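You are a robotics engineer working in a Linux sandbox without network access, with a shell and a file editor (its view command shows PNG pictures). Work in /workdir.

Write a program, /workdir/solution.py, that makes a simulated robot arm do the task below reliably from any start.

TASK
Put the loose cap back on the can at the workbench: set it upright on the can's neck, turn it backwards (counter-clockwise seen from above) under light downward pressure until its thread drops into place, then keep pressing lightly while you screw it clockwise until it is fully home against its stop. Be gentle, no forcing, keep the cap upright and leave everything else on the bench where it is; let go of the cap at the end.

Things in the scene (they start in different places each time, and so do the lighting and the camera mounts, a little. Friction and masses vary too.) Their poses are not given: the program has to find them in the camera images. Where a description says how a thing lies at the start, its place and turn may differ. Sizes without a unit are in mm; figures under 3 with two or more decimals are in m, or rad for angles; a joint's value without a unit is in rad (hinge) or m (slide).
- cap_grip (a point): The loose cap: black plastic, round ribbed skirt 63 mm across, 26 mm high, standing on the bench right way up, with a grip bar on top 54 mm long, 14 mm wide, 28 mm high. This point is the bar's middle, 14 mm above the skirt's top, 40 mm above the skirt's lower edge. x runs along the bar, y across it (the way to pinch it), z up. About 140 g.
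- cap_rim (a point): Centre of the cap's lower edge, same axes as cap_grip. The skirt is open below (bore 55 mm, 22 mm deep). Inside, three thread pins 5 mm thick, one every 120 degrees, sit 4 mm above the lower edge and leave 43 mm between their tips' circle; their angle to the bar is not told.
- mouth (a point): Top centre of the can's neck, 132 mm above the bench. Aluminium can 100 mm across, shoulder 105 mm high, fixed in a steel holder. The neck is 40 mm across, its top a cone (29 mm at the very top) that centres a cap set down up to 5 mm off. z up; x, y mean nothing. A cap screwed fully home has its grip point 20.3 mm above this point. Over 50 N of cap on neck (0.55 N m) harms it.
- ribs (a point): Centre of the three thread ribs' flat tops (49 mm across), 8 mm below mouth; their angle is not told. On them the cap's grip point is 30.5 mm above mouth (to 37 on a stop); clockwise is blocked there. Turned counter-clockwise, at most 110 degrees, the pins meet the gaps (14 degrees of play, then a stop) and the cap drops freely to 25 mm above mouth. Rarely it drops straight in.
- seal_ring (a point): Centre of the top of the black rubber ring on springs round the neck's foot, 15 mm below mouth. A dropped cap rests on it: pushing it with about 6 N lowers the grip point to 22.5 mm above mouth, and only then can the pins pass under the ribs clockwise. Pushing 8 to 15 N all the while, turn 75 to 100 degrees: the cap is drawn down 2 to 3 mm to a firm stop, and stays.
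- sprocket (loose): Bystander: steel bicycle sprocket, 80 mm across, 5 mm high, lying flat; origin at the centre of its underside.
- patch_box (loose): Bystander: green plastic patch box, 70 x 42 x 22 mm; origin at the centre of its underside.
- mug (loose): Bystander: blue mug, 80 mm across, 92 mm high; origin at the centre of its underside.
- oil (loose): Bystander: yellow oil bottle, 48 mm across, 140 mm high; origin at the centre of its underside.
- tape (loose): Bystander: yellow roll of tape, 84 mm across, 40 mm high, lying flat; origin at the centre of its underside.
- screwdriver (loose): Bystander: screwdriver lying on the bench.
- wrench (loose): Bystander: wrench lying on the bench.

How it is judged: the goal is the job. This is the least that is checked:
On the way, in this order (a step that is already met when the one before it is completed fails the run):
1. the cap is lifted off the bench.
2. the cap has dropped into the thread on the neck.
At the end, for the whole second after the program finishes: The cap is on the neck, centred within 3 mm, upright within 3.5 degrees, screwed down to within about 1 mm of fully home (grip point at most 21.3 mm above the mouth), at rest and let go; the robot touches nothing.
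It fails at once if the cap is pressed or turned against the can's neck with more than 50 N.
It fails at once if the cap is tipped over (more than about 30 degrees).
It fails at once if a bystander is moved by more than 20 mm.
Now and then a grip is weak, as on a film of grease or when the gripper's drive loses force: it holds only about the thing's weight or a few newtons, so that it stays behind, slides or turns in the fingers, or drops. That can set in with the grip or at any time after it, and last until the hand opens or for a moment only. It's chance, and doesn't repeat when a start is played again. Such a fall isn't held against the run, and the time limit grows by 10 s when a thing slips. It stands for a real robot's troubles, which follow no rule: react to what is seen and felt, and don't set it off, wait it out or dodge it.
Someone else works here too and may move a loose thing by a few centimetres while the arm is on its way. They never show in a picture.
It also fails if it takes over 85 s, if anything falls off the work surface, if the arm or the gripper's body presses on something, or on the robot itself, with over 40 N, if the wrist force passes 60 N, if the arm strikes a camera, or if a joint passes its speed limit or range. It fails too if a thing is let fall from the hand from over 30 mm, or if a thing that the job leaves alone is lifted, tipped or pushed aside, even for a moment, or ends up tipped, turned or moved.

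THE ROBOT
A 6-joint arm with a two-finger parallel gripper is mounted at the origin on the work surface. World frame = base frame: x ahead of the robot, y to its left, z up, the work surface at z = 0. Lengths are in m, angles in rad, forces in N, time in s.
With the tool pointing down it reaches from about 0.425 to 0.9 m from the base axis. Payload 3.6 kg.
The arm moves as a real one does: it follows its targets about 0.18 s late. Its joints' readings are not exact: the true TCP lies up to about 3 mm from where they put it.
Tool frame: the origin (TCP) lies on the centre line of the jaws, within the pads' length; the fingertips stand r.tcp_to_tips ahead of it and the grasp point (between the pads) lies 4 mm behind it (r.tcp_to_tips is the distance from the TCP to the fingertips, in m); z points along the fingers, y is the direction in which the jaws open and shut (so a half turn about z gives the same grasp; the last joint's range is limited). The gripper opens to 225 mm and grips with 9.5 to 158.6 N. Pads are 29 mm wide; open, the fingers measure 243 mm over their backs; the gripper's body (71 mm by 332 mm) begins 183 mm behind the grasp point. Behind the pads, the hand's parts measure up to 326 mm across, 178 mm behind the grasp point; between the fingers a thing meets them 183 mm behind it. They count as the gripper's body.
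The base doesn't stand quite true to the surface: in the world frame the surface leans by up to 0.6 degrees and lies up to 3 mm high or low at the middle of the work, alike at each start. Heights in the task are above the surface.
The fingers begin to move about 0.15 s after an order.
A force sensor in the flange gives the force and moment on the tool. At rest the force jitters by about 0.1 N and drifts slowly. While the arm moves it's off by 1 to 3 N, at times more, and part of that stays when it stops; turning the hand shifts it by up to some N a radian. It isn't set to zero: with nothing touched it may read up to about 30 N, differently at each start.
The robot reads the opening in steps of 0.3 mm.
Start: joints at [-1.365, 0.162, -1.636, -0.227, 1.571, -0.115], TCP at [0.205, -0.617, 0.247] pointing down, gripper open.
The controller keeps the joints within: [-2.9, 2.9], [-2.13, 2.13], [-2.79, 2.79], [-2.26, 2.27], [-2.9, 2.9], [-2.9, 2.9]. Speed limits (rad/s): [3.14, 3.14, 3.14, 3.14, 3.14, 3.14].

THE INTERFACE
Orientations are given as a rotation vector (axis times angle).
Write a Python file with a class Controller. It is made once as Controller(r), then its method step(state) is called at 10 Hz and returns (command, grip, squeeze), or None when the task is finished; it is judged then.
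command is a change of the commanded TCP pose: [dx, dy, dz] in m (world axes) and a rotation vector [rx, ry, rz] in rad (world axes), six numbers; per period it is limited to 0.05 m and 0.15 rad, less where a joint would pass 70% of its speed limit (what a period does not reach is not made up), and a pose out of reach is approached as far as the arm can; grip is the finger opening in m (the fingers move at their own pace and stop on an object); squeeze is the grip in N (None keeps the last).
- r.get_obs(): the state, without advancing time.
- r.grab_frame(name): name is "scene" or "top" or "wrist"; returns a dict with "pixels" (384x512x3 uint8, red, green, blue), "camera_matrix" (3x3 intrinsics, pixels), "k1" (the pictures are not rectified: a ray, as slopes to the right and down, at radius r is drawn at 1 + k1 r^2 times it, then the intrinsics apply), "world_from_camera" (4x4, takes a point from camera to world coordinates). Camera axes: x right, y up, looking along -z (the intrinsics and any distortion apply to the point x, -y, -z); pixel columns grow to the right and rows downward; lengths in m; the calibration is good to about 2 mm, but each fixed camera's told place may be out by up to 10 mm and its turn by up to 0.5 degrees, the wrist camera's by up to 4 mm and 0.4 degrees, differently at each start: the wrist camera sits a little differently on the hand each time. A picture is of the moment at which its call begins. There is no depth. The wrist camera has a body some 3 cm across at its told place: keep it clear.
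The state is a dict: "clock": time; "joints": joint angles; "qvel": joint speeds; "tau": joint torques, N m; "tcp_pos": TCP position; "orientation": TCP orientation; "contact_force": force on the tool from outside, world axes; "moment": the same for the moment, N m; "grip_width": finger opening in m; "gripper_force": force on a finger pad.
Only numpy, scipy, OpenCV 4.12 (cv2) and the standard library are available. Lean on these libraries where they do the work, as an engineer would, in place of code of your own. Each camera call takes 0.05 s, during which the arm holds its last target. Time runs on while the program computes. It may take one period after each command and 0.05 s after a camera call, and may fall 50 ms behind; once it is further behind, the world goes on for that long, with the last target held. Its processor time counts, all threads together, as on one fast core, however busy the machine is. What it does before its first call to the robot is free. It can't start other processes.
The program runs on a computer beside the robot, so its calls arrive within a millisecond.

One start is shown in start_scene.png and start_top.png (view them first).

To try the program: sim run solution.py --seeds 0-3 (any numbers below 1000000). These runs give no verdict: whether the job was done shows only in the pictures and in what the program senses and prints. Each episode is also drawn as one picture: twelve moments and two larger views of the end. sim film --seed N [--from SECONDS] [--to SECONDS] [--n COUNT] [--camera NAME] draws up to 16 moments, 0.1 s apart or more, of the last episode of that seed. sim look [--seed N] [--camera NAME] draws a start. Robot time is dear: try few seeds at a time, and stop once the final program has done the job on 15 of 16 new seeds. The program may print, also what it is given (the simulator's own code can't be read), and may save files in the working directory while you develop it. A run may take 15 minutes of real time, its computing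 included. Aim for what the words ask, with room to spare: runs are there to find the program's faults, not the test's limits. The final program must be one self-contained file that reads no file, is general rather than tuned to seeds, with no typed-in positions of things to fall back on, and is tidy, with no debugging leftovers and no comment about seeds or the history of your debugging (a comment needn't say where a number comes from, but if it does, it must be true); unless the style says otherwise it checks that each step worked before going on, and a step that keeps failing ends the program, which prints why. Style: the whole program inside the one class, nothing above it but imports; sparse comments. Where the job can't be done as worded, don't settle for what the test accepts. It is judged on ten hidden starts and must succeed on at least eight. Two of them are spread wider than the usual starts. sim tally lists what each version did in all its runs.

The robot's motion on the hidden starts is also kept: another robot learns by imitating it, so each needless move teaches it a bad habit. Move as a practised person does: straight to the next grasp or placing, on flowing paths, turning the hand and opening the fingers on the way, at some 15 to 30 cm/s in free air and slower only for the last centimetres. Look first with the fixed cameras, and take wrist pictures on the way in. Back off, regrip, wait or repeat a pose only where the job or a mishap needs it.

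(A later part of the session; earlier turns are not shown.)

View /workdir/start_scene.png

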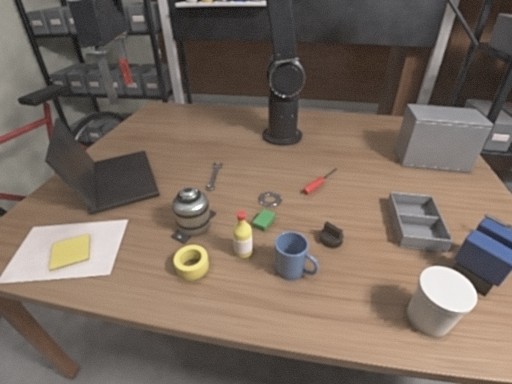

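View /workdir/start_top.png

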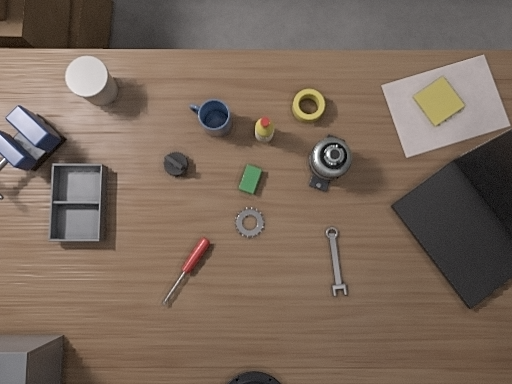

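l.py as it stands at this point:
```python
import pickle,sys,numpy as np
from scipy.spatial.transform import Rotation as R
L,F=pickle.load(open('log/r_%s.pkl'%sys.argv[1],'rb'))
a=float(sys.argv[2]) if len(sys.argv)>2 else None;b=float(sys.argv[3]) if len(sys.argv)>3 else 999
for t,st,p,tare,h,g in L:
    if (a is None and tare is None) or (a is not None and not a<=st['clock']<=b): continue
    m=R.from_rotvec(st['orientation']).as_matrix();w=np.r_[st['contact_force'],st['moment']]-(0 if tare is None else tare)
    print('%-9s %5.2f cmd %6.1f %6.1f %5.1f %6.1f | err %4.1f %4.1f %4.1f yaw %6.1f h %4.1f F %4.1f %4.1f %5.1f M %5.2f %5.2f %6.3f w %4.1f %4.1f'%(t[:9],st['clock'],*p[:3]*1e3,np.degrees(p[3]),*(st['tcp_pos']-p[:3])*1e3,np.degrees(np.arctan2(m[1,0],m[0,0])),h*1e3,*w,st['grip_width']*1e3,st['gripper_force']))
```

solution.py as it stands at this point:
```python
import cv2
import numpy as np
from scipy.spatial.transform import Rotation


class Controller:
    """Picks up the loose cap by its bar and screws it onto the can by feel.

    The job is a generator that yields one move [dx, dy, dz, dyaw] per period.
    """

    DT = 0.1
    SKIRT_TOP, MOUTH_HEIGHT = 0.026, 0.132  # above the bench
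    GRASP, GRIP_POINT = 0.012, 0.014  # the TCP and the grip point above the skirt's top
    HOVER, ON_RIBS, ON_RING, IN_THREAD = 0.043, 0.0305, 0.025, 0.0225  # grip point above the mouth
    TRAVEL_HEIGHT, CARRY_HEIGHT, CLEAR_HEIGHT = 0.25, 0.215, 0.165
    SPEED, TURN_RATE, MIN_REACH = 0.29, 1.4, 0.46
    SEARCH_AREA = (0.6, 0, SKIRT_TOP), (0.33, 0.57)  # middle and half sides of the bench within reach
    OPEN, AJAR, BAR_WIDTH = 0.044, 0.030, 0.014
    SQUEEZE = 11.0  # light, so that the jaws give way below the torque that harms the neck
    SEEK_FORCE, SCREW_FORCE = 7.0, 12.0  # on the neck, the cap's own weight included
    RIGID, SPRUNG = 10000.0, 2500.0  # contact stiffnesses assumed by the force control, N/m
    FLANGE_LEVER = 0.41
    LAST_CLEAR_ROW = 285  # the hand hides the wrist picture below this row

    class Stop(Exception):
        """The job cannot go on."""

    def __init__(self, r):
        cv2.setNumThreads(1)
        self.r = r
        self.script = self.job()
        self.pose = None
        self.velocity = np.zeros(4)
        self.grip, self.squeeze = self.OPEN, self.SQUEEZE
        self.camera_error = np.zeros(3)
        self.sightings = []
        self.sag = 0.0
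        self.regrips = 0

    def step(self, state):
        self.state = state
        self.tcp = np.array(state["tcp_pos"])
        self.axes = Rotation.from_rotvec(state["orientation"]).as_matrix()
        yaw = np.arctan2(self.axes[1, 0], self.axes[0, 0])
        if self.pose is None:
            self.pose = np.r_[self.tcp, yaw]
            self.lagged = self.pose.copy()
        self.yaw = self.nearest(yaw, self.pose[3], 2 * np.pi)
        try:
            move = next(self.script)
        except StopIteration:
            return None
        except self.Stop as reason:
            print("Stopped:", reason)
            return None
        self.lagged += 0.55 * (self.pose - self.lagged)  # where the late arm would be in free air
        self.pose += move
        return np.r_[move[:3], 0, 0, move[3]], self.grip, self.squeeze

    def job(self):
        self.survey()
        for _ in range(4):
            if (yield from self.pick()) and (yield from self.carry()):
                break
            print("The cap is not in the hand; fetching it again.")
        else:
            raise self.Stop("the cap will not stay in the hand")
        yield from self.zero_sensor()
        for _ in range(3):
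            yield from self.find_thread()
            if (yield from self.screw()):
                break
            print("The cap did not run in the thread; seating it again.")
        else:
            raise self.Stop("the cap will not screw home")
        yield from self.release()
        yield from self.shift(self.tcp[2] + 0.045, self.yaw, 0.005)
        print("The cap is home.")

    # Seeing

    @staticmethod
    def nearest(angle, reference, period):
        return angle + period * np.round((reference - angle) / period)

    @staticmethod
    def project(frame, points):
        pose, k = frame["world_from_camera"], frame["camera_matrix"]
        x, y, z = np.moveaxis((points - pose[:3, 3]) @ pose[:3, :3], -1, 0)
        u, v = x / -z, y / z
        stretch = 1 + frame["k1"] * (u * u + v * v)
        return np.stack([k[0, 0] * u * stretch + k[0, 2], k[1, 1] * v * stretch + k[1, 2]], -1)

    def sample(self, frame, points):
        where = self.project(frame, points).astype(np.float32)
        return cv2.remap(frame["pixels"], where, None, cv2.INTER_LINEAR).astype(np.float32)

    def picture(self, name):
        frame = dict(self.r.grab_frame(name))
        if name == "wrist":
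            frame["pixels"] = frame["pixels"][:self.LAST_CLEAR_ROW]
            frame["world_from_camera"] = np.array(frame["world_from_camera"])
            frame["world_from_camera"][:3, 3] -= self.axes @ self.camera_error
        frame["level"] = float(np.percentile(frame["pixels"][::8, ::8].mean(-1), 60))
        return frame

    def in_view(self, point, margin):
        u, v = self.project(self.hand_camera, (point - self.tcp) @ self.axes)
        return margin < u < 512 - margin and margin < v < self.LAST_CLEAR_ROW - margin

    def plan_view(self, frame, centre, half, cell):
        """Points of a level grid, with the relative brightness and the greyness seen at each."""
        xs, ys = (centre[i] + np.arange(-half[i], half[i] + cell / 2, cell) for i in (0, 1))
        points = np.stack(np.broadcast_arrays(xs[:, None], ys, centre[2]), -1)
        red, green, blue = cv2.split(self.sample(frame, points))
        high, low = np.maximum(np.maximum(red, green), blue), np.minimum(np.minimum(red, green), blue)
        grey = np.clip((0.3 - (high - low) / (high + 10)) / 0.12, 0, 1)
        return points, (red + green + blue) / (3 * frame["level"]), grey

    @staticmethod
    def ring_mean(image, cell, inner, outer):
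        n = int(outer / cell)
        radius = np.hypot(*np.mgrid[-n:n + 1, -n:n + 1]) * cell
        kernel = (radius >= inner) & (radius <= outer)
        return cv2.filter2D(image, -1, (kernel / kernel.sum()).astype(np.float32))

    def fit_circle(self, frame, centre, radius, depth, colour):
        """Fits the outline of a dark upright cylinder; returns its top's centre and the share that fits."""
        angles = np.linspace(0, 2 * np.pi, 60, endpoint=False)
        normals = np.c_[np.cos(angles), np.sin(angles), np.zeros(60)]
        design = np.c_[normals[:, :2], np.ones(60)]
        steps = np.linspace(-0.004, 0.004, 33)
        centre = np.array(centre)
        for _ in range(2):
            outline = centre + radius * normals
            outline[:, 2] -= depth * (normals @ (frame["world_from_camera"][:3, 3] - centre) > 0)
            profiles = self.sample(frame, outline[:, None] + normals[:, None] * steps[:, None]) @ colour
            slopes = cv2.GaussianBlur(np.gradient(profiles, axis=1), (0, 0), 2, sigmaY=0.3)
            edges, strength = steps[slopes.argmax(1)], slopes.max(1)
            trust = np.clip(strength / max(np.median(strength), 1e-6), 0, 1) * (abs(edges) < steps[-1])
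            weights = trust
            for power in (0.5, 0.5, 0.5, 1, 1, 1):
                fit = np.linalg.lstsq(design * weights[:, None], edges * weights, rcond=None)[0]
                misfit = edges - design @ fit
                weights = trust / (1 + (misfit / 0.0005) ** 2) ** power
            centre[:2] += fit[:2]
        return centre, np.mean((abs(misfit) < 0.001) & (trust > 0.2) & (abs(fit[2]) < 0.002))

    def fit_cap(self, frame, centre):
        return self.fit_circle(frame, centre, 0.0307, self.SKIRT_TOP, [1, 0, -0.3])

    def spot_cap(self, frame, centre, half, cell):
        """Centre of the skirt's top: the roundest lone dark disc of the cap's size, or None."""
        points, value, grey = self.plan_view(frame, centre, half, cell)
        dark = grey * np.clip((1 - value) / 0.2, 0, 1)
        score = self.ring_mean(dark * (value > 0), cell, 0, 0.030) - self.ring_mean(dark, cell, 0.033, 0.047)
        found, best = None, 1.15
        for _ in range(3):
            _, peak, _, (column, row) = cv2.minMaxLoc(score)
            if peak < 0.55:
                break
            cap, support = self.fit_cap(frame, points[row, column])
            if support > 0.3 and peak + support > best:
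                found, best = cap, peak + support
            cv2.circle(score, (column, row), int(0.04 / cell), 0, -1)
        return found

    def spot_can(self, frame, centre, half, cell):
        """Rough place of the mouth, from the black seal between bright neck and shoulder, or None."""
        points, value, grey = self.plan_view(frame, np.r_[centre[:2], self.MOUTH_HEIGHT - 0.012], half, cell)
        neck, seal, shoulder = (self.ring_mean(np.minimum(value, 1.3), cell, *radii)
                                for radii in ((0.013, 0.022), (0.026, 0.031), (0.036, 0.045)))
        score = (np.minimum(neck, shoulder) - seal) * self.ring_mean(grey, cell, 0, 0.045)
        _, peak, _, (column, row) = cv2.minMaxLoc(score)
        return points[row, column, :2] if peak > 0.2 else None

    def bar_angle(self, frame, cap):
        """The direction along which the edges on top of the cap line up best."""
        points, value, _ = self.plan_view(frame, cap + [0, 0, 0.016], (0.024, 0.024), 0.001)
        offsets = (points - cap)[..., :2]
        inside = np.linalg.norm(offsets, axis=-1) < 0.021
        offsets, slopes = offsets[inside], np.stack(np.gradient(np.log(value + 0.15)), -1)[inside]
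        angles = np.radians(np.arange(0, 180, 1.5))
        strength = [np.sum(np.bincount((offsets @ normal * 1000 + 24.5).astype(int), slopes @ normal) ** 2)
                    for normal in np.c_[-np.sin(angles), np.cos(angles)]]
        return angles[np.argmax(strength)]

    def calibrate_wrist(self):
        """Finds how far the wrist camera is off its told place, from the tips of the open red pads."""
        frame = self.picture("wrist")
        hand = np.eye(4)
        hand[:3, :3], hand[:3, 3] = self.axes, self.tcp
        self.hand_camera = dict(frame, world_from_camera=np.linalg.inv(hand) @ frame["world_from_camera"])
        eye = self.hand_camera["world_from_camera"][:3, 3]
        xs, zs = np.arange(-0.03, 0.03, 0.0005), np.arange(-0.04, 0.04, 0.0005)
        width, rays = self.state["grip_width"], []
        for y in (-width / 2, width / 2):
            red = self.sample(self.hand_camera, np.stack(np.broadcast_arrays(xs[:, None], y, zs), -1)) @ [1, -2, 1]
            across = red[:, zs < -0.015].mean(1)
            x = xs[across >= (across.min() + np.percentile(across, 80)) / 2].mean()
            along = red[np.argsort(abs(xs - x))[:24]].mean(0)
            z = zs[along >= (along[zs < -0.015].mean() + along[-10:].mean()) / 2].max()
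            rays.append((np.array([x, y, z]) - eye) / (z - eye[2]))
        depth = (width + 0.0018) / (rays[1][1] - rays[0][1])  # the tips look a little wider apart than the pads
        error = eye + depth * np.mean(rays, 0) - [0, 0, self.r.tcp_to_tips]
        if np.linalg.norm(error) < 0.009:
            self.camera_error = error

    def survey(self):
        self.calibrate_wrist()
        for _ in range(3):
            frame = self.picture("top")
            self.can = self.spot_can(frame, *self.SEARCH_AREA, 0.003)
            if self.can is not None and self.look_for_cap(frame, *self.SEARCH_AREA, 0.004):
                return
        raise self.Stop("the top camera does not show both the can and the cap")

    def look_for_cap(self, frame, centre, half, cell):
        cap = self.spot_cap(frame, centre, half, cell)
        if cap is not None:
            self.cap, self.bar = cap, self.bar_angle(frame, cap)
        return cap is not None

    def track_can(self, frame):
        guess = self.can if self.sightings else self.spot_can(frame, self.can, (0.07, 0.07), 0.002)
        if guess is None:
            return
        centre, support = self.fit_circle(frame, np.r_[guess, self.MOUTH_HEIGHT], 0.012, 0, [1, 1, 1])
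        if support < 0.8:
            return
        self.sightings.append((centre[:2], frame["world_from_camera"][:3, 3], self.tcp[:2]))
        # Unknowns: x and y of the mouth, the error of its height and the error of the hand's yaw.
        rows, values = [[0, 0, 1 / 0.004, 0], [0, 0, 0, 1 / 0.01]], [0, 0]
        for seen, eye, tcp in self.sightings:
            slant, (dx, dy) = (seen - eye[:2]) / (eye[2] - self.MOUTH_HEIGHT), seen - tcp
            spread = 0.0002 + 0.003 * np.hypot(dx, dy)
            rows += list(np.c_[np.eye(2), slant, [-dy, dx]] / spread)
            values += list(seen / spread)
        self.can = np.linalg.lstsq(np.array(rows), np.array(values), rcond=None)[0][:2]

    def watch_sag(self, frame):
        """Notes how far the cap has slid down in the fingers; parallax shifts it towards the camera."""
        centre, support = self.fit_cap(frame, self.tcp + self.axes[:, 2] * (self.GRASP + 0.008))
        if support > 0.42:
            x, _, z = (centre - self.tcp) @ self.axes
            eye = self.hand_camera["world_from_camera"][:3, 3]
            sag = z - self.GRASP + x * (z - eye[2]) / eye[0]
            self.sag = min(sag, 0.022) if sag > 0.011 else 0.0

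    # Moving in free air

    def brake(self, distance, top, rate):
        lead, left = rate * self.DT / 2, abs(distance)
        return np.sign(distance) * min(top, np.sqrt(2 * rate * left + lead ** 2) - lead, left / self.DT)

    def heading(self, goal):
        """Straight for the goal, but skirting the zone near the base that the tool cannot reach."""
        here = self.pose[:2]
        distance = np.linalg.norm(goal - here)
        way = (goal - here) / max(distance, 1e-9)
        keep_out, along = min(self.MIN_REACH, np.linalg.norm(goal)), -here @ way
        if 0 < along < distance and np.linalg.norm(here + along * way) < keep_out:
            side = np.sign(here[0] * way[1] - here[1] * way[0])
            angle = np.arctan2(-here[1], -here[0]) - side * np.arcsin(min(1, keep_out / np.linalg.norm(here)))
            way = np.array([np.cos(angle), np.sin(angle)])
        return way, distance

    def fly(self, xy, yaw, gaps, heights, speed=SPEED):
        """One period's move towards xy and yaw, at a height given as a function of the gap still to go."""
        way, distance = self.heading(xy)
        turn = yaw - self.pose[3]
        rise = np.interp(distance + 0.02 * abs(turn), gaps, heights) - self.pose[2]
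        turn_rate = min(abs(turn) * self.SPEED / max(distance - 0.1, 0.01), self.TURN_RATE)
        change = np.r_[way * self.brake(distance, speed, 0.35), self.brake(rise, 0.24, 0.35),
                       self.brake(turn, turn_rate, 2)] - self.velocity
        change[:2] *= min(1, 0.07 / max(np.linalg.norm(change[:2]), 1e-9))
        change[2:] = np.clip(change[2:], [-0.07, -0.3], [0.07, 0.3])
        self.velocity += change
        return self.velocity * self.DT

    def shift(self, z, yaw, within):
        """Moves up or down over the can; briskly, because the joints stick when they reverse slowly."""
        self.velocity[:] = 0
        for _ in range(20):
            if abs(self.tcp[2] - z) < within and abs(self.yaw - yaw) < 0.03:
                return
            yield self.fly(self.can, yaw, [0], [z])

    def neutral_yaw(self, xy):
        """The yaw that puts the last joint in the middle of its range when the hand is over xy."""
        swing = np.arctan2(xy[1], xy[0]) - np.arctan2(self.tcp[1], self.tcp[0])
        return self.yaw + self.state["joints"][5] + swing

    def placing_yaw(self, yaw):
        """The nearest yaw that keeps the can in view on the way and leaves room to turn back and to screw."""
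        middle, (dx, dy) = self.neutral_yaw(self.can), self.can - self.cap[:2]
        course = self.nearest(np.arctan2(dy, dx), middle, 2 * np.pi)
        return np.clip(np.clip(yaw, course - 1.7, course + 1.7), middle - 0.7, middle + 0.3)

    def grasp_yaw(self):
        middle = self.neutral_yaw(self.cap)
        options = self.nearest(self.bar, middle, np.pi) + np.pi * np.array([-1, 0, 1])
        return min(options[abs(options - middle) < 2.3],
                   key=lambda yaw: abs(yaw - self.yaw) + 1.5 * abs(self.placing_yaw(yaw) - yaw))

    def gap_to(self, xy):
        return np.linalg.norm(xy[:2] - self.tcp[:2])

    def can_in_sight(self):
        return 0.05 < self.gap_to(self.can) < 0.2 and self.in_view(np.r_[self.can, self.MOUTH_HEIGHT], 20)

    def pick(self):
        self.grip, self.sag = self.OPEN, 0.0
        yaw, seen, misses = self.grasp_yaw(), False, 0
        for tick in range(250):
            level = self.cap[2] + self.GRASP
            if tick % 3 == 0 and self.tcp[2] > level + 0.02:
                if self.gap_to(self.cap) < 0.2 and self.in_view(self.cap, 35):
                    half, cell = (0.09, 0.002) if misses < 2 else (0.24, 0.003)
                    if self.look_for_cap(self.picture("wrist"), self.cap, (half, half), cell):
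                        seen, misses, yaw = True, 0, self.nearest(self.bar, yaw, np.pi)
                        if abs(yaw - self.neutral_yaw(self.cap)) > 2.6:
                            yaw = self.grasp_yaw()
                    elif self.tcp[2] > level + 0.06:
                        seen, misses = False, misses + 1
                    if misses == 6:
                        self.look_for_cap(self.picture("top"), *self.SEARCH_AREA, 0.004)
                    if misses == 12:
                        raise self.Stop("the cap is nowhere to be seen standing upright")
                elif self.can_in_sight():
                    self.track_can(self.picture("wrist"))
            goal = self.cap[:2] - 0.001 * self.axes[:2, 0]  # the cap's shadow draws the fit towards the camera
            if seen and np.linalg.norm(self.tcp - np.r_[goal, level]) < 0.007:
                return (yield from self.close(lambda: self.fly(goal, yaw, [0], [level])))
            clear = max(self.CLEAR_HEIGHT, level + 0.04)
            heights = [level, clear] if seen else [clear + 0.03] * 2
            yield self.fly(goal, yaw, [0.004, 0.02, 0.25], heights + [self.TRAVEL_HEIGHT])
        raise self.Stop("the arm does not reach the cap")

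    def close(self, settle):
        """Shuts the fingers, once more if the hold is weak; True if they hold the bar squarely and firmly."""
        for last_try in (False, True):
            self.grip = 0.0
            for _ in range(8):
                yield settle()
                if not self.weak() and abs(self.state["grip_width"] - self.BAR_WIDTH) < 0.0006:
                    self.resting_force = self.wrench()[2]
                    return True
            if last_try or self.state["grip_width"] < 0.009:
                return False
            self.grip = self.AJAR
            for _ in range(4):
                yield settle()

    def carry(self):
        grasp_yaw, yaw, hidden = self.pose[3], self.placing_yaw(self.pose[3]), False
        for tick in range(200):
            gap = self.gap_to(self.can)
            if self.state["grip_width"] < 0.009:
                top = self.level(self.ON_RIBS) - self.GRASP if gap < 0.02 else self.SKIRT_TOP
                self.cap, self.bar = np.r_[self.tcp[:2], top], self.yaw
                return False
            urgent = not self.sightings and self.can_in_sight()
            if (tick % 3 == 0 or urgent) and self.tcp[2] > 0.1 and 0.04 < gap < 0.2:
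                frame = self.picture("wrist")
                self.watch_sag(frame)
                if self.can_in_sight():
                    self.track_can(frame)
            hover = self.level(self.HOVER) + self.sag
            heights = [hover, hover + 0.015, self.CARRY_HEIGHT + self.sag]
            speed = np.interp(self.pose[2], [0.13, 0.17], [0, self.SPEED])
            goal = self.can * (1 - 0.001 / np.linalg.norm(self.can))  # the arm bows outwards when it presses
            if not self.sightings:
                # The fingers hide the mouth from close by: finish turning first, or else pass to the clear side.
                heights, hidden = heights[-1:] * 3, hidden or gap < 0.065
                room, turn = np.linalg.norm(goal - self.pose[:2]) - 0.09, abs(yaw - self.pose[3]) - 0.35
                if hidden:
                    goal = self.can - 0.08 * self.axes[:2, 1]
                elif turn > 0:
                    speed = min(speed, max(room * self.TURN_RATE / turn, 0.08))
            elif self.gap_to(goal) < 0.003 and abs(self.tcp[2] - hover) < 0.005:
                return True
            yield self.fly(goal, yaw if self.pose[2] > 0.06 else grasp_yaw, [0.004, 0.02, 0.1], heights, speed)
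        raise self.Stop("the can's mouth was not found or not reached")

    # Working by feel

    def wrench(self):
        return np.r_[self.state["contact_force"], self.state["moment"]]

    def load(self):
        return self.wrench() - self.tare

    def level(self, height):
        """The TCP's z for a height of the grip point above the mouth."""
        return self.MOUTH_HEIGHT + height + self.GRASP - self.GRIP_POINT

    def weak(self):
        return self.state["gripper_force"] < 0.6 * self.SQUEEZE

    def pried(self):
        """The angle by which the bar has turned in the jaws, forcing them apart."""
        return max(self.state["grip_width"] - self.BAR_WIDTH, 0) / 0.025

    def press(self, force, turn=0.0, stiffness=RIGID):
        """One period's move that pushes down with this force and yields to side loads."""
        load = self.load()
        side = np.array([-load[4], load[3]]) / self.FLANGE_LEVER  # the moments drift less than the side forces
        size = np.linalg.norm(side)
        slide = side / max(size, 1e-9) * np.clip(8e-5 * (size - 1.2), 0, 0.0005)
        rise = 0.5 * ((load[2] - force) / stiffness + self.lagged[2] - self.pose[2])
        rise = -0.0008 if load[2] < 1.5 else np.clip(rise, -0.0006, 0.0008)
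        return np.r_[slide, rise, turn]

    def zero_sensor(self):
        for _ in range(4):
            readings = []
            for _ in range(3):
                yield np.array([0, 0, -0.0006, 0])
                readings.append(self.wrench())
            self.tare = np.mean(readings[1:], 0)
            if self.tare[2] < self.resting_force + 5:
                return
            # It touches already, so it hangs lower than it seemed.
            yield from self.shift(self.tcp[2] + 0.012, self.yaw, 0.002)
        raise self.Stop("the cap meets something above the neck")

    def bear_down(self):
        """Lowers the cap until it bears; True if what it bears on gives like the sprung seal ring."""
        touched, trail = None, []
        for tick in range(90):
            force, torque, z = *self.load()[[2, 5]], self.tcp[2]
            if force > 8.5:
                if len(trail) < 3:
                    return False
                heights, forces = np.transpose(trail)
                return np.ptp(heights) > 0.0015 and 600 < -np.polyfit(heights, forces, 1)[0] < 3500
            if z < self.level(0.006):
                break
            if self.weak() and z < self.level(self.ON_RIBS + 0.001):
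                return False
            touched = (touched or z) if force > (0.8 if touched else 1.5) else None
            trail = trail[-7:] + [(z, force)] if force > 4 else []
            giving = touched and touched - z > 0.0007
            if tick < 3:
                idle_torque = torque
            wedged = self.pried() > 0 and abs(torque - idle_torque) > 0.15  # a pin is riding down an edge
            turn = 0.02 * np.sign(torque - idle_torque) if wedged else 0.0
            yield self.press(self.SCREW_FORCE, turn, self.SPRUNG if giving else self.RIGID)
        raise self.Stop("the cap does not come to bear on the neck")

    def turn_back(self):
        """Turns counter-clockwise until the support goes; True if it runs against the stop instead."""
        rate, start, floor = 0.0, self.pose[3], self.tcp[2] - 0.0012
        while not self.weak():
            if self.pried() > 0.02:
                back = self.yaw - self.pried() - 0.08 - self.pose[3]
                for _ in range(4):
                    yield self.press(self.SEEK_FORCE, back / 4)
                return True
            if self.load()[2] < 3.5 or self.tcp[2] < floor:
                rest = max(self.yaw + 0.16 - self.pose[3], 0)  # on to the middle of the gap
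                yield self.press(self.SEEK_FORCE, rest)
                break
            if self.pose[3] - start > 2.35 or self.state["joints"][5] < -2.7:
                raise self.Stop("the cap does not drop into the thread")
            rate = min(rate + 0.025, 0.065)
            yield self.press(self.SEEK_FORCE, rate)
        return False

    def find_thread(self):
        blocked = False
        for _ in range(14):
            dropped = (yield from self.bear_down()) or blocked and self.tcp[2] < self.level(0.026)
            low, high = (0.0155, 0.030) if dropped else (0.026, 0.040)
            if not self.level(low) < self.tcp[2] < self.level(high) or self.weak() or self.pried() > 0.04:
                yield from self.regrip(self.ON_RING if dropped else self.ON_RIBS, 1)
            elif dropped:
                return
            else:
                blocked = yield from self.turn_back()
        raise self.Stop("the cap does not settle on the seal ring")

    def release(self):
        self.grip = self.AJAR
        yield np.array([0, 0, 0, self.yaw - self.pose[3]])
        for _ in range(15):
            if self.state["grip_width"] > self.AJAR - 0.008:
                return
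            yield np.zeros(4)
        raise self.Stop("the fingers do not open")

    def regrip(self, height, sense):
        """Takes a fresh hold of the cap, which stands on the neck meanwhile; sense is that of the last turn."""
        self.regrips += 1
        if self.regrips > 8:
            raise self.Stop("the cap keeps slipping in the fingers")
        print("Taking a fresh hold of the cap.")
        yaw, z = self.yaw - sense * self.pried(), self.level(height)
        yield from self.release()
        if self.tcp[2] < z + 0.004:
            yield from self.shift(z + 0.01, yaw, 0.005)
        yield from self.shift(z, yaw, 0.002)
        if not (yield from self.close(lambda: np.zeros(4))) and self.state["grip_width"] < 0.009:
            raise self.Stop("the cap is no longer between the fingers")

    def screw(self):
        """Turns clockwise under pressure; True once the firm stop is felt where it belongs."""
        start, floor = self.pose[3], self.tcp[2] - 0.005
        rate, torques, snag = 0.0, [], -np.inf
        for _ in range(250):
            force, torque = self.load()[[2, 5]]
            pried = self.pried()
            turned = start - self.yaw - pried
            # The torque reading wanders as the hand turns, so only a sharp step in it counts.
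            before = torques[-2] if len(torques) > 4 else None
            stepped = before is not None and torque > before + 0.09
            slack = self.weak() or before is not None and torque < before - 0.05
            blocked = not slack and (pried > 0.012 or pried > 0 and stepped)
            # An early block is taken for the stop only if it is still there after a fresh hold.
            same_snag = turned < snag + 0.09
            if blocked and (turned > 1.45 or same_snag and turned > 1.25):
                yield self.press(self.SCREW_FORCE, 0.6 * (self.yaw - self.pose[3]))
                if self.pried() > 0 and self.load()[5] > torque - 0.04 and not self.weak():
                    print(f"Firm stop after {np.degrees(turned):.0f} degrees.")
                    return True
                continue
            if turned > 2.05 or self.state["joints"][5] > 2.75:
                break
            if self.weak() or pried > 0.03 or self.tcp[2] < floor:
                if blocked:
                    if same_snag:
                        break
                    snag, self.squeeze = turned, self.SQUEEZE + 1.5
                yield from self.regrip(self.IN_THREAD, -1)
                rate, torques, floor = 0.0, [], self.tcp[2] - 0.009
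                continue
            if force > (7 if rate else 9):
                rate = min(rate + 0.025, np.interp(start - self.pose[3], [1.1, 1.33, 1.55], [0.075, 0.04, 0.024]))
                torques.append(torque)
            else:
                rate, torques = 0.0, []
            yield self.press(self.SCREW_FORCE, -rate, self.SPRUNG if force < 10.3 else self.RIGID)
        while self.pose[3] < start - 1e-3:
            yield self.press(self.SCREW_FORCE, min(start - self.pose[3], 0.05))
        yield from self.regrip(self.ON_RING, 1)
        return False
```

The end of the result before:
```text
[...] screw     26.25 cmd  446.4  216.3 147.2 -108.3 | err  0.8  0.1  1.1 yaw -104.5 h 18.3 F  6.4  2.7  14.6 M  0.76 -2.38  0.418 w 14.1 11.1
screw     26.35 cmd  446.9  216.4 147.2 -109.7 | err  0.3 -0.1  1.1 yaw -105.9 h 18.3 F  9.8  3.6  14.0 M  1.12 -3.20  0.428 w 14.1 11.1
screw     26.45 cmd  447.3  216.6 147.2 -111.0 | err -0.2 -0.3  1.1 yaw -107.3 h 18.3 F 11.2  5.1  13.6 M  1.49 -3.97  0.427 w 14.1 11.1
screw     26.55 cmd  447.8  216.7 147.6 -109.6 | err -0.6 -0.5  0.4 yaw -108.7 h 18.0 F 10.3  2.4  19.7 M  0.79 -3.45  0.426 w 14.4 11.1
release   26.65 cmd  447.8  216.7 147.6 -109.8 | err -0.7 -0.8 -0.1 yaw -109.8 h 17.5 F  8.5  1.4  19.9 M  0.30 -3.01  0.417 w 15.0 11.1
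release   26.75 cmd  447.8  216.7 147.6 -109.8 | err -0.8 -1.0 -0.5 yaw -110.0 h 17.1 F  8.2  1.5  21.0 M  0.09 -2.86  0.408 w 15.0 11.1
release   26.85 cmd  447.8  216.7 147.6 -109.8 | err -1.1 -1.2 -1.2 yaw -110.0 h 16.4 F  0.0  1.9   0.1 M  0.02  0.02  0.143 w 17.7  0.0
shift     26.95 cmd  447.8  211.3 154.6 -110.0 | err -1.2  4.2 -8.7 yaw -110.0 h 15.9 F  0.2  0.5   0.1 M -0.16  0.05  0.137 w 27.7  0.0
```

```bash
cd /workdir && sim tally | tail -40; python3 - <<'E'
import pickle,numpy as np,cv2
from scipy.spatial.transform import Rotation as R
ims=[]
for i,ts in ((22637,(5.7,6.05,8.7,8.85,9.2)),(20189,(5.9,6.05,6.4))):
    log,fr=pickle.load(open(f'log/r_{i}.pkl','rb'))
    for n,s,f in fr:
        if min(abs(s['clock']-t) for t in ts)<.03: ims.append(cv2.resize(f['pixels'][150:285,120:290],None,fx=2.5,fy=2.5,interpolation=cv2.INTER_CUBIC))
cv2.imwrite('pics/chk.png',np.vstack([np.hstack(ims[i:i+4]) for i in range(0,8,4)])[...,::-1])
E
sim film --seed 102 --from 9.6 --to 12.2 --n 8 --camera wrist
```

View /workdir/pics/chk.png

```text
versions 1-3: 18 runs
version 4, dev.py: 6 runs, on seeds 0-5; peak wrist force 19 N, highest fall 0 mm, largest shift of a thing to be left alone 0 mm
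version 5, dev.py: 8 runs, on seeds 6-13; peak wrist force 18 N, highest fall 0 mm, largest shift of a thing to be left alone 0 mm
version 6, dev.py: 8 runs, on seeds 14-21; peak wrist force 22 N, highest fall 124 mm, largest shift of a thing to be left alone 0 mm
version 7, dev.py: 6 runs, on seeds 16-21; peak wrist force 17 N, highest fall 0 mm, largest shift of a thing to be left alone 0 mm
version 8, dev.py: 8 runs, on seeds 1,4,9,18-19,22-24; peak wrist force 20 N, highest fall 0 mm, largest shift of a thing to be left alone 0 mm
version 9, dev.py: 2 runs, on seeds 4,23; peak wrist force 6 N, highest fall 0 mm, largest shift of a thing to be left alone 0 mm
version 10, dev.py: 4 runs, on seeds 1,9,18-19; peak wrist force 22 N, highest fall 0 mm, largest shift of a thing to be left alone 0 mm
version 11, dev.py: 2 runs, on seeds 4,23; peak wrist force 17 N, highest fall 0 mm, largest shift of a thing to be left alone 0 mm
version 12, solution.py: 8 runs, on seeds 100-107; peak wrist force 20 N, highest fall 0 mm, largest shift of a thing to be left alone 0 mm
version 13, dev.py: 1 runs, on seeds 102; peak wrist force 19 N, highest fall 0 mm, largest shift of a thing to be left alone 0 mm
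version 14, dev.py: 3 runs, on seeds 4,102,105; peak wrist force 15 N, highest fall 0 mm, largest shift of a thing to be left alone 0 mm
version 15, dev.py: 3 runs, on seeds 4,23,102; peak wrist force 23 N, highest fall 0 mm, largest shift of a thing to be left alone 0 mm
The program as it stands hasn't run.
picture: /workdir/pics/part_0_102.png
```

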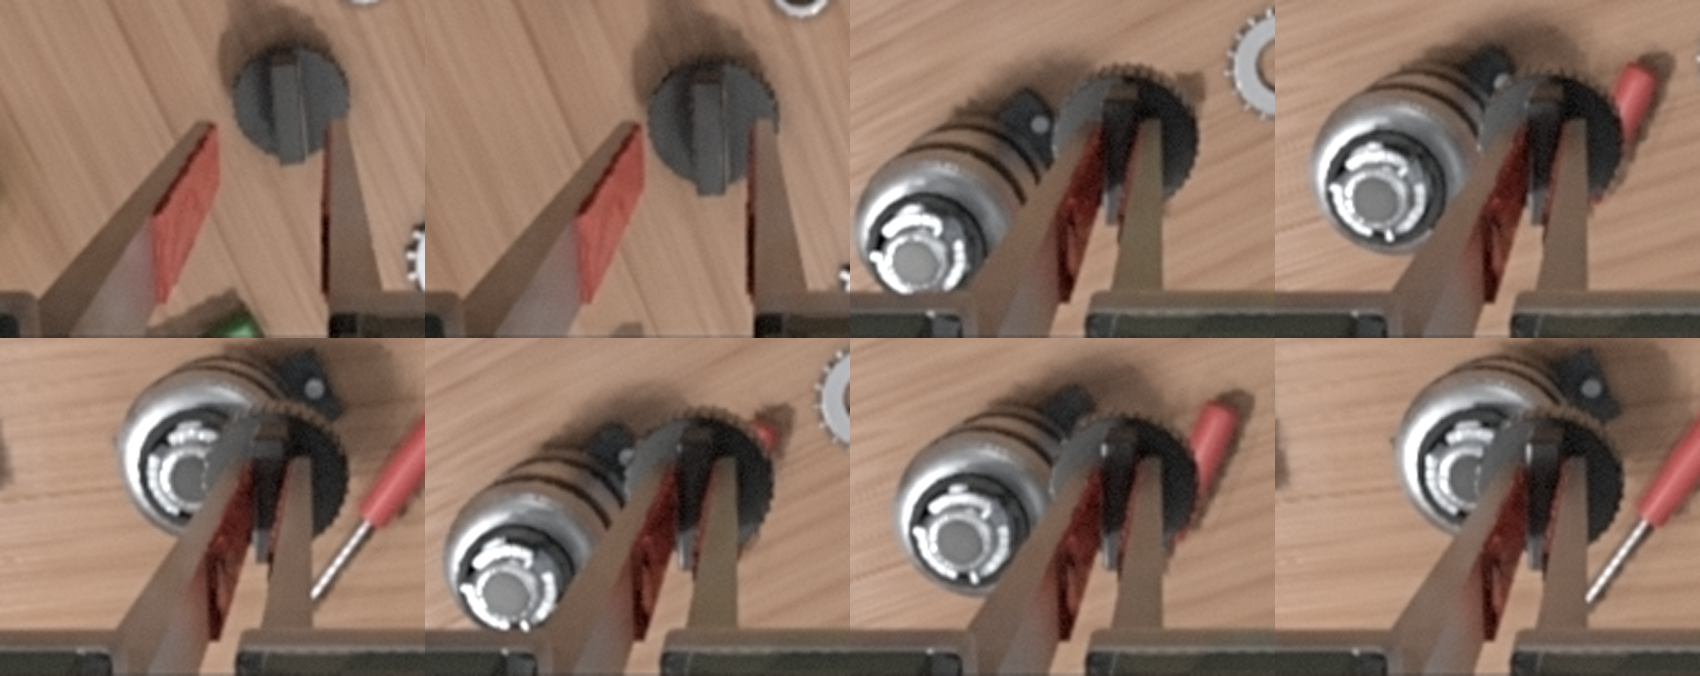

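```bash
cd /workdir && python3 l.py 22637 7.1 9.8 | cut -c1-15,60-150; python3 - <<'E'
import pickle,numpy as np,glob,os
n=0;k=0
for fn in sorted(glob.glob('log/r_*.pkl'),key=os.path.getmtime):
    try: log,fr=pickle.load(open(fn,'rb'))
    except Exception: continue
    C=[l for l in log if l[0]=='carry']
    if not C: continue
    g=np.array([l[1]['gripper_force'] for l in C]); n+=1
    if g.min()<.95*np.median(g) or g.max()>1.1*np.median(g): print(fn,np.round(g[:30],1).tolist())
print(n)
E
```

View /workdir/pics/part_0_102.png

```text
carry      7.100.4 -20.2 yaw -108.0 h -91.2 F 14.3 -10.0  -0.3 M  0.10 -0.17  0.096 w 13.9 11.0
carry      7.200.8 -40.9 yaw -108.0 h -90.9 F 13.6 -10.3  -6.3 M -0.00  0.01  0.075 w 13.9 11.0
carry      7.301.9 -57.4 yaw -108.0 h -83.4 F 13.1 -10.6  -7.0 M -0.02 -0.04  0.077 w 13.9 11.0
carry      7.401.6 -65.6 yaw -107.9 h -67.6 F 13.5 -9.4  -5.1 M -0.03 -0.11  0.071 w 13.9 11.0
carry      7.501.2 -68.0 yaw -106.9 h -47.0 F 13.8 -10.3  -5.9 M -0.06 -0.09  0.039 w 13.9 11.0
carry      7.606.0 -64.8 yaw -104.5 h -24.3 F 14.6 -11.7  -4.7 M -0.06 -0.08  0.065 w 13.9 11.0
carry      7.7020.1 -57.9 yaw -100.5 h -1.4 F 15.5 -10.1  -5.5 M -0.08 -0.14  0.060 w 13.9 11.0
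carry      7.8038.8 -49.2 yaw  -95.0 h 19.8 F 15.1 -13.3  -4.3 M -0.35 -0.09  0.048 w 13.9 11.0
carry      7.9057.5 -39.9 yaw  -88.1 h 38.0 F 15.6 -11.8  -3.7 M -0.34 -0.09  0.046 w 13.9 11.0
carry      8.0070.2 -30.6 yaw  -80.5 h 52.9 F 14.2 -13.5  -1.1 M -0.36 -0.12  0.041 w 13.9 11.0
carry      8.1076.4 -20.6 yaw  -72.6 h 64.4 F 12.6 -11.5  -5.4 M -0.22 -0.09  0.037 w 13.9 11.0
carry      8.2078.8 -12.7 yaw  -64.6 h 72.3 F 16.5 -10.8  -1.5 M -0.12 -0.07  0.009 w 13.9 11.0
carry      8.3079.7 -7.8 yaw  -56.6 h 77.2 F 14.3 -9.1  -2.6 M -0.06 -0.03  0.019 w 13.9 11.0
carry      8.4080.5 -3.8 yaw  -48.6 h 81.2 F 15.3 -9.8  -1.4 M -0.08 -0.06 -0.020 w 13.9 11.0
carry      8.5080.8 -1.2 yaw  -40.6 h 83.8 F 12.7 -12.2  -2.2 M -0.08 -0.02 -0.034 w 13.9 11.0
carry      8.6080.2 -0.2 yaw  -32.6 h 84.8 F 12.9 -12.2  -3.2 M -0.06 -0.06 -0.041 w 13.9 11.0
carry      8.7076.0 -0.3 yaw  -25.3 h 84.7 F 13.7 -12.3  -2.2 M -0.05 -0.12 -0.034 w 13.9 11.0
carry      8.8559.0  5.2 yaw  -16.9 h 83.4 F 14.9 -10.8  -2.8 M -0.07 -0.09 -0.057 w 13.9 11.0
carry      9.0048.2  9.5 yaw  -11.5 h 80.8 F 14.7 -12.8  -1.2 M -0.11 -0.03 -0.071 w 13.9 11.0
carry      9.1044.5 14.8 yaw   -8.4 h 79.5 F 14.1 -13.3  -2.3 M -0.09  0.01 -0.076 w 13.9 11.0
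carry      9.2037.1 18.3 yaw   -5.8 h 76.9 F 12.4 -12.5  -1.6 M  0.03 -0.10 -0.056 w 13.9 11.0
carry      9.3523.9 17.3 yaw   -3.4 h 68.5 F 13.5 -11.2  -1.3 M -0.06  0.02 -0.064 w 13.9 11.0
carry      9.4516.4 18.0 yaw   -2.4 h 63.2 F 14.6 -10.3  -3.1 M  0.01 -0.01 -0.072 w 13.9 11.0
carry      9.558.6 13.6 yaw   -2.3 h 56.6 F 13.6 -10.2  -2.3 M  0.06  0.02 -0.069 w 13.9 11.0
carry      9.653.7  7.2 yaw   -2.3 h 50.2 F 14.1 -10.2  -2.4 M  0.04  0.02 -0.075 w 13.9 11.0
zero_sens  9.751.5  3.6 yaw   -2.3 h 46.0 F 13.9 -10.4  -3.3 M -0.03  0.01 -0.079 w 13.9 11.0
log/r_5495.pkl [11.0, 11.0, 11.0, 11.0, 11.0, 11.0, 11.0, 11.0, 11.0, 11.0, 11.0, 11.0, 11.0, 11.0, 11.0, 11.0, 0.0, 0.0, 0.0, 0.0, 0.0, 0.0]
log/r_5492.pkl [11.0, 11.0, 0.0, 0.0, 0.0, 0.0, 0.0, 0.0, 11.0, 11.0, 11.0, 11.0, 11.0, 11.0, 11.0, 11.0, 11.0, 11.0, 11.0, 11.0, 11.0, 11.0, 11.0, 11.0, 11.0, 11.0, 11.0, 11.0, 11.0, 11.0]
log/r_23674.pkl [11.0, 11.0, 11.0, 11.0, 11.0, 11.0, 11.0, 11.0, 11.0, 11.0, 11.0, 11.0, 11.0, 11.0, 11.0, 7.9, 11.0, 11.0]
log/r_22639.pkl [11.0, 11.0, 9.3, 9.2, 11.0, 11.0, 11.0, 11.0, 11.0, 11.0, 11.0, 11.0, 11.0, 11.0, 11.0, 11.0, 11.0, 11.0, 11.0, 11.0, 11.0, 11.0, 11.0, 11.0, 11.0, 11.0, 11.0, 11.0, 11.0, 11.0]
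log/r_22637.pkl [11.0, 11.0, 6.9, 6.8, 11.0, 11.0, 11.0, 11.0, 11.0, 11.0, 11.0, 11.0, 11.0, 11.0, 11.0, 11.0, 11.0, 11.0, 11.0, 11.0, 11.0, 11.0, 11.0, 11.0, 11.0, 11.0, 11.0, 11.0, 11.0, 11.0]
54
```

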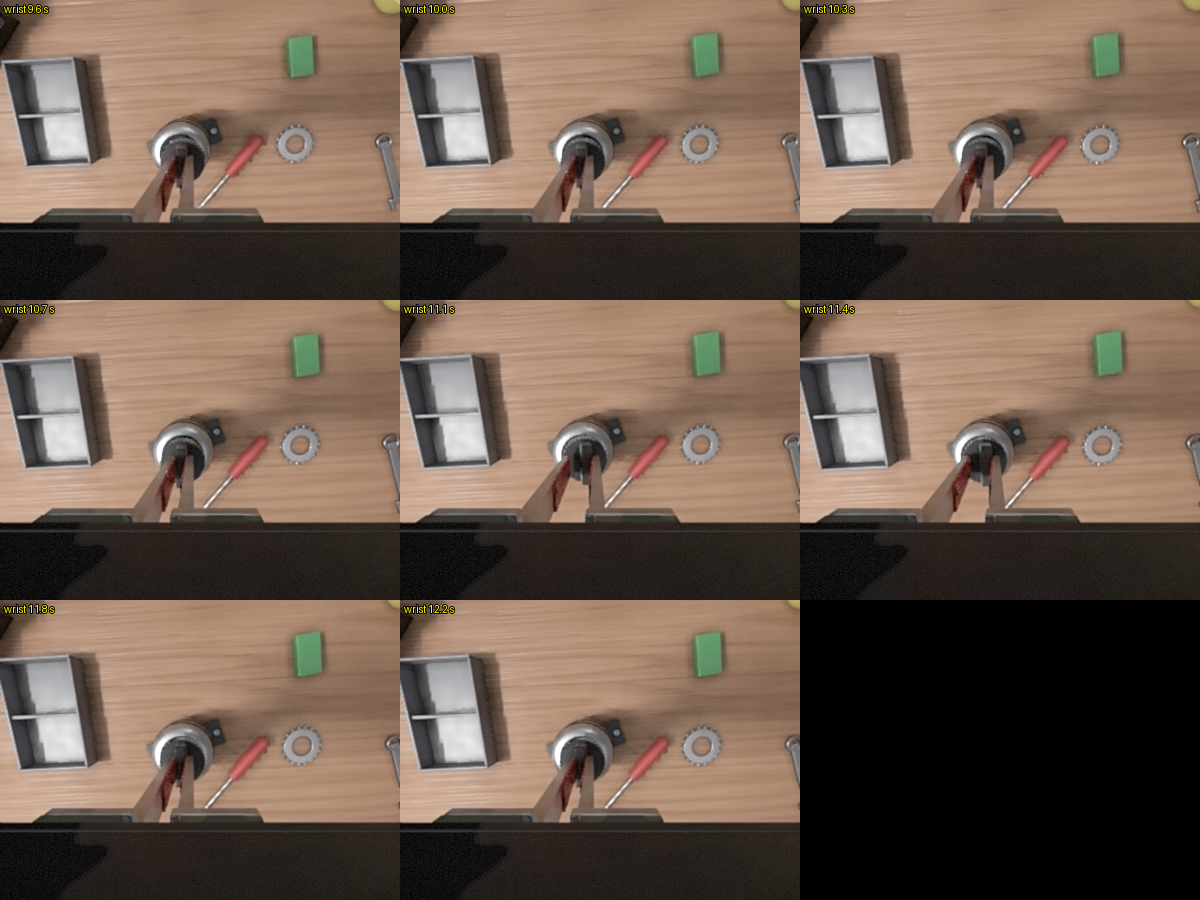

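```bash
cd /workdir && sed -i 's/(0.0155, 0.030) if dropped else (0.026, 0.040)/(0.0155, 0.030) if dropped else (0.026, 0.046)/' solution.py && grep -n "0.046" solution.py && awk 'length>120' solution.py; sim run solution.py --seeds 108-111 | sed 's/(forces.*limit)//'
```

```text
476:            low, high = (0.0155, 0.030) if dropped else (0.026, 0.046)
seed 108: ran (18.66 s, 0.06 s of it while the program computed)
  peaks : {'wrist_N': 11.23, 'joint_speed': 0.24}; upsets: ['cap was moved 27 mm at 2.3 s']
  printed:
    Firm stop after 93 degrees.
    The cap is home.
seed 109: ran (19.27 s, 0.07 s of it while the program computed)
  peaks : {'wrist_N': 12.22, 'joint_speed': 0.28}
  printed:
    Firm stop after 92 degrees.
    The cap is home.
seed 110: ran (18.01 s, 0.11 s of it while the program computed)
  peaks : {'wrist_N': 12.14, 'joint_speed': 0.26}
  printed:
    Firm stop after 91 degrees.
    The cap is home.
seed 111: ran (17.89 s, 0.09 s of it while the program computed)
  peaks : {'wrist_N': 13.44, 'joint_speed': 0.24}
  printed:
    Firm stop after 88 degrees.
    The cap is home.
seed 108 drawn, picture: /workdir/pics/film_81_108.png
seed 109 drawn, picture: /workdir/pics/film_81_109.png
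seed 110 drawn, picture: /workdir/pics/film_81_110.png
seed 111 drawn, picture: /workdir/pics/film_81_111.png
4 run
```

```bash
cd /workdir && sim run solution.py --seeds 112-115 | sed 's/(forces.*limit)//'
```

View /workdir/pics/film_81_111.png

```text
seed 112: ran (16.41 s, 0.06 s of it while the program computed)
  peaks : {'wrist_N': 12.89, 'joint_speed': 0.24}
  printed:
    Firm stop after 86 degrees.
    The cap is home.
seed 113: ran (19.05 s, 0.1 s of it while the program computed)
  peaks : {'wrist_N': 14.9, 'joint_speed': 0.24}
  printed:
    Firm stop after 92 degrees.
    The cap is home.
seed 114: ran (17.52 s, 0.07 s of it while the program computed)
  peaks : {'wrist_N': 11.06, 'joint_speed': 0.32}
  printed:
    Firm stop after 98 degrees.
    The cap is home.
seed 115: ran (18.22 s, 0.07 s of it while the program computed)
  peaks : {'wrist_N': 13.68, 'joint_speed': 0.28}
  printed:
    Firm stop after 98 degrees.
    The cap is home.
seed 112 drawn, picture: /workdir/pics/film_85_112.png
seed 113 drawn, picture: /workdir/pics/film_85_113.png
seed 114 drawn, picture: /workdir/pics/film_85_114.png
seed 115 drawn, picture: /workdir/pics/film_85_115.png
4 run
```

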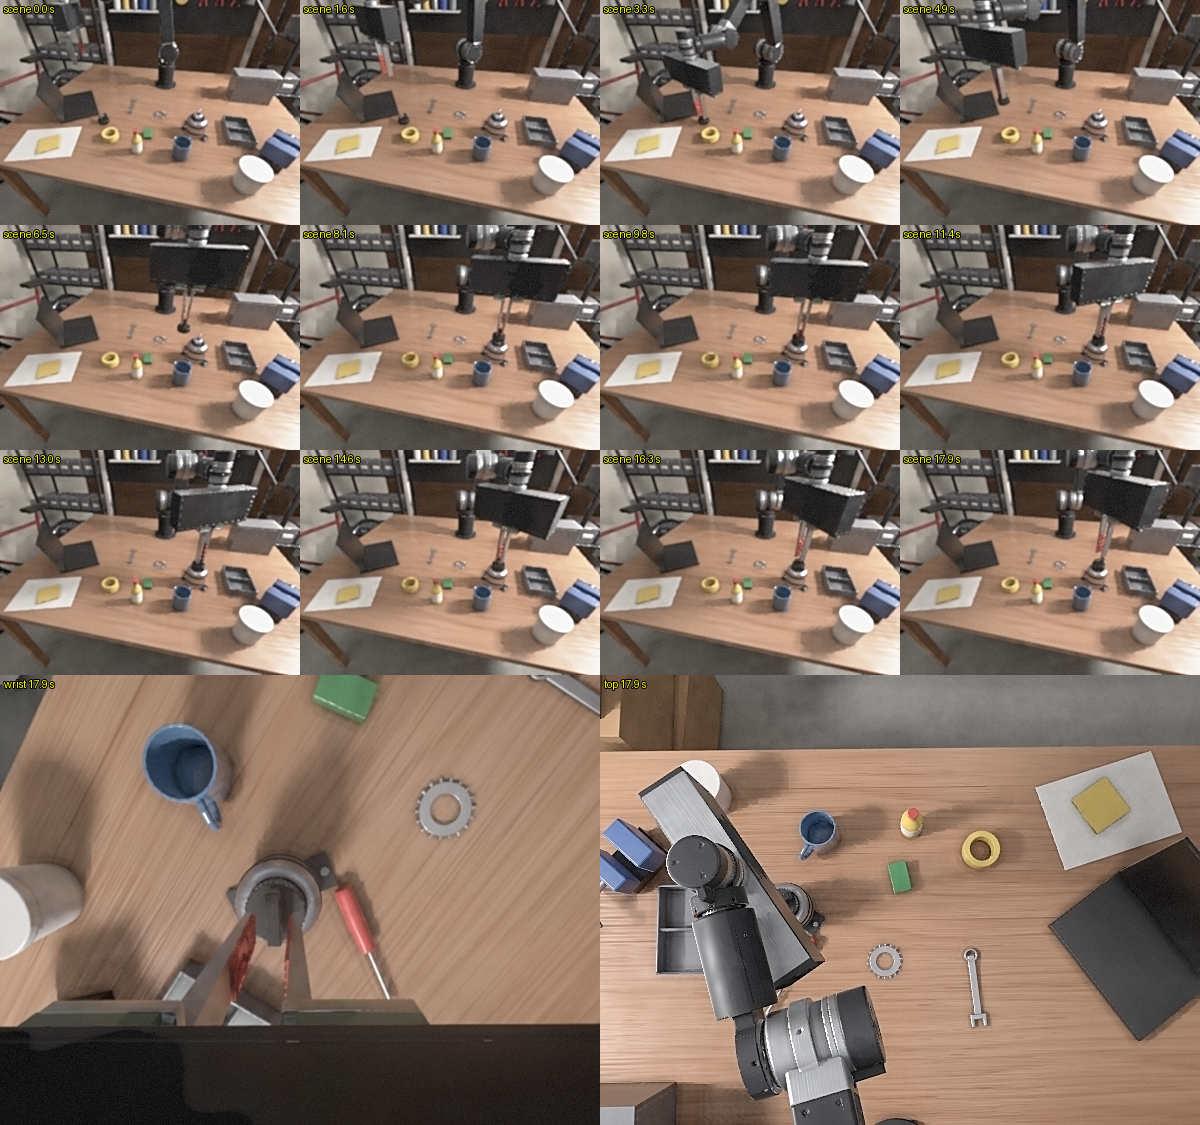

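```bash
cd /workdir && sim run solution.py --seeds 116-119 | sed 's/(forces.*limit)//'; sim run solution.py --seeds 120-123 | sed 's/(forces.*limit)//'
```

```text
seed 116: ran (17.87 s, 0.07 s of it while the program computed)
  peaks : {'wrist_N': 15.19, 'joint_speed': 0.29}
  printed:
    Firm stop after 91 degrees.
    The cap is home.
seed 117: ran (17.87 s, 0.07 s of it while the program computed)
  peaks : {'wrist_N': 11.26, 'joint_speed': 0.24}; upsets: ['cap was moved 29 mm at 1.8 s']
  printed:
    Firm stop after 94 degrees.
    The cap is home.
seed 118: ran (17.97 s, 0.07 s of it while the program computed)
  peaks : {'wrist_N': 13.49, 'joint_speed': 0.42}; upsets: ['cap was moved 15 mm at 3.2 s']
  printed:
    Firm stop after 91 degrees.
    The cap is home.
seed 119: ran (19.96 s, 0.06 s of it while the program computed)
  peaks : {'wrist_N': 16.4, 'joint_speed': 0.28}; upsets: ['cap was moved 27 mm at 2.0 s']
  printed:
    Firm stop after 95 degrees.
    The cap is home.
seed 116 drawn, picture: /workdir/pics/film_89_116.png
seed 117 drawn, picture: /workdir/pics/film_89_117.png
seed 118 drawn, picture: /workdir/pics/film_89_118.png
seed 119 drawn, picture: /workdir/pics/film_89_119.png
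4 run
seed 120: ran (17.52 s, 0.07 s of it while the program computed)
  peaks : {'wrist_N': 13.46, 'joint_speed': 0.24}
  printed:
    Firm stop after 91 degrees.
    The cap is home.
seed 121: ran (18.12 s, 0.07 s of it while the program computed)
  peaks : {'wrist_N': 16.23, 'joint_speed': 0.31}; upsets: ['cap was moved 15 mm at 2.5 s']
  printed:
    Firm stop after 91 degrees.
    The cap is home.
seed 122: ran (18.12 s, 0.07 s of it while the program computed)
  peaks : {'wrist_N': 11.04, 'joint_speed': 0.24}; upsets: ['cap was moved 25 mm at 2.3 s']
  printed:
    Firm stop after 94 degrees.
    The cap is home.
seed 123: ran (18.25 s, 0.05 s of it while the program computed)
  peaks : {'wrist_N': 10.34, 'joint_speed': 0.31}; upsets: ['cap was moved 18 mm at 2.3 s']
  printed:
    Firm stop after 91 degrees.
    The cap is home.
seed 120 drawn, picture: /workdir/pics/film_93_120.png
seed 121 drawn, picture: /workdir/pics/film_93_121.png
seed 122 drawn, picture: /workdir/pics/film_93_122.png
seed 123 drawn, picture: /workdir/pics/film_93_123.png
4 run
```

```bash
cd /workdir && python3 - <<'E'
import cv2,glob,numpy as np
ims=[]
for s in range(108,124):
    f=glob.glob(f'pics/film_*_{s}.png')[0]
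    im=cv2.imread(f)[675:,:600][150:330,190:370]
    im=cv2.resize(im,None,fx=1.6,fy=1.6,interpolation=cv2.INTER_CUBIC)
    cv2.putText(im,str(s),(4,20),0,.7,(0,255,255),2); ims.append(im)
cv2.imwrite('pics/ends.png',np.vstack([np.hstack(ims[i:i+4]) for i in range(0,16,4)]))
E
sim tally | tail -5; grep -n "print\|open(" solution.py; head -8 solution.py; wc -l solution.py
```

View /workdir/pics/ends.png

```text
version 12, solution.py: 8 runs, on seeds 100-107; peak wrist force 20 N, highest fall 0 mm, largest shift of a thing to be left alone 0 mm
version 13, dev.py: 1 runs, on seeds 102; peak wrist force 19 N, highest fall 0 mm, largest shift of a thing to be left alone 0 mm
version 14, dev.py: 3 runs, on seeds 4,102,105; peak wrist force 15 N, highest fall 0 mm, largest shift of a thing to be left alone 0 mm
version 15, dev.py: 3 runs, on seeds 4,23,102; peak wrist force 23 N, highest fall 0 mm, largest shift of a thing to be left alone 0 mm
version 16, solution.py as it stands: 16 runs, on seeds 108-123; peak wrist force 16 N, highest fall 0 mm, largest shift of a thing to be left alone 0 mm
55:            print("Stopped:", reason)
66:            print("The cap is not in the hand; fetching it again.")
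74:            print("The cap did not run in the thread; seating it again.")
79:        print("The cap is home.")
499:        print("Taking a fresh hold of the cap.")
526:                    print(f"Firm stop after {np.degrees(turned):.0f} degrees.")
import cv2
import numpy as np
from scipy.spatial.transform import Rotation


class Controller:
    """Picks up the loose cap by its bar and screws it onto the can by feel.

548 solution.py
```

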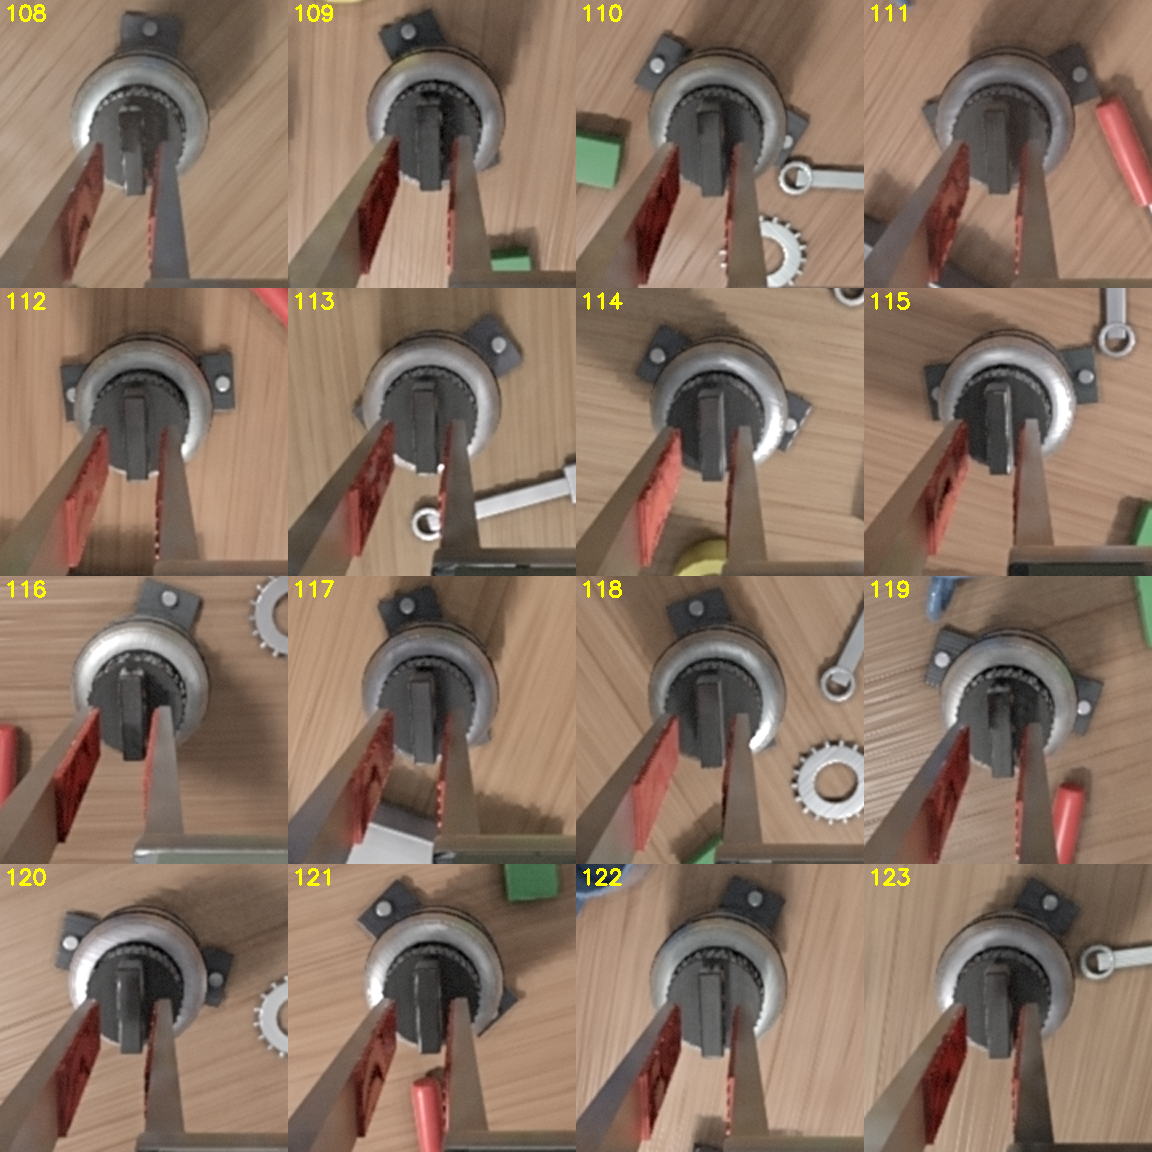

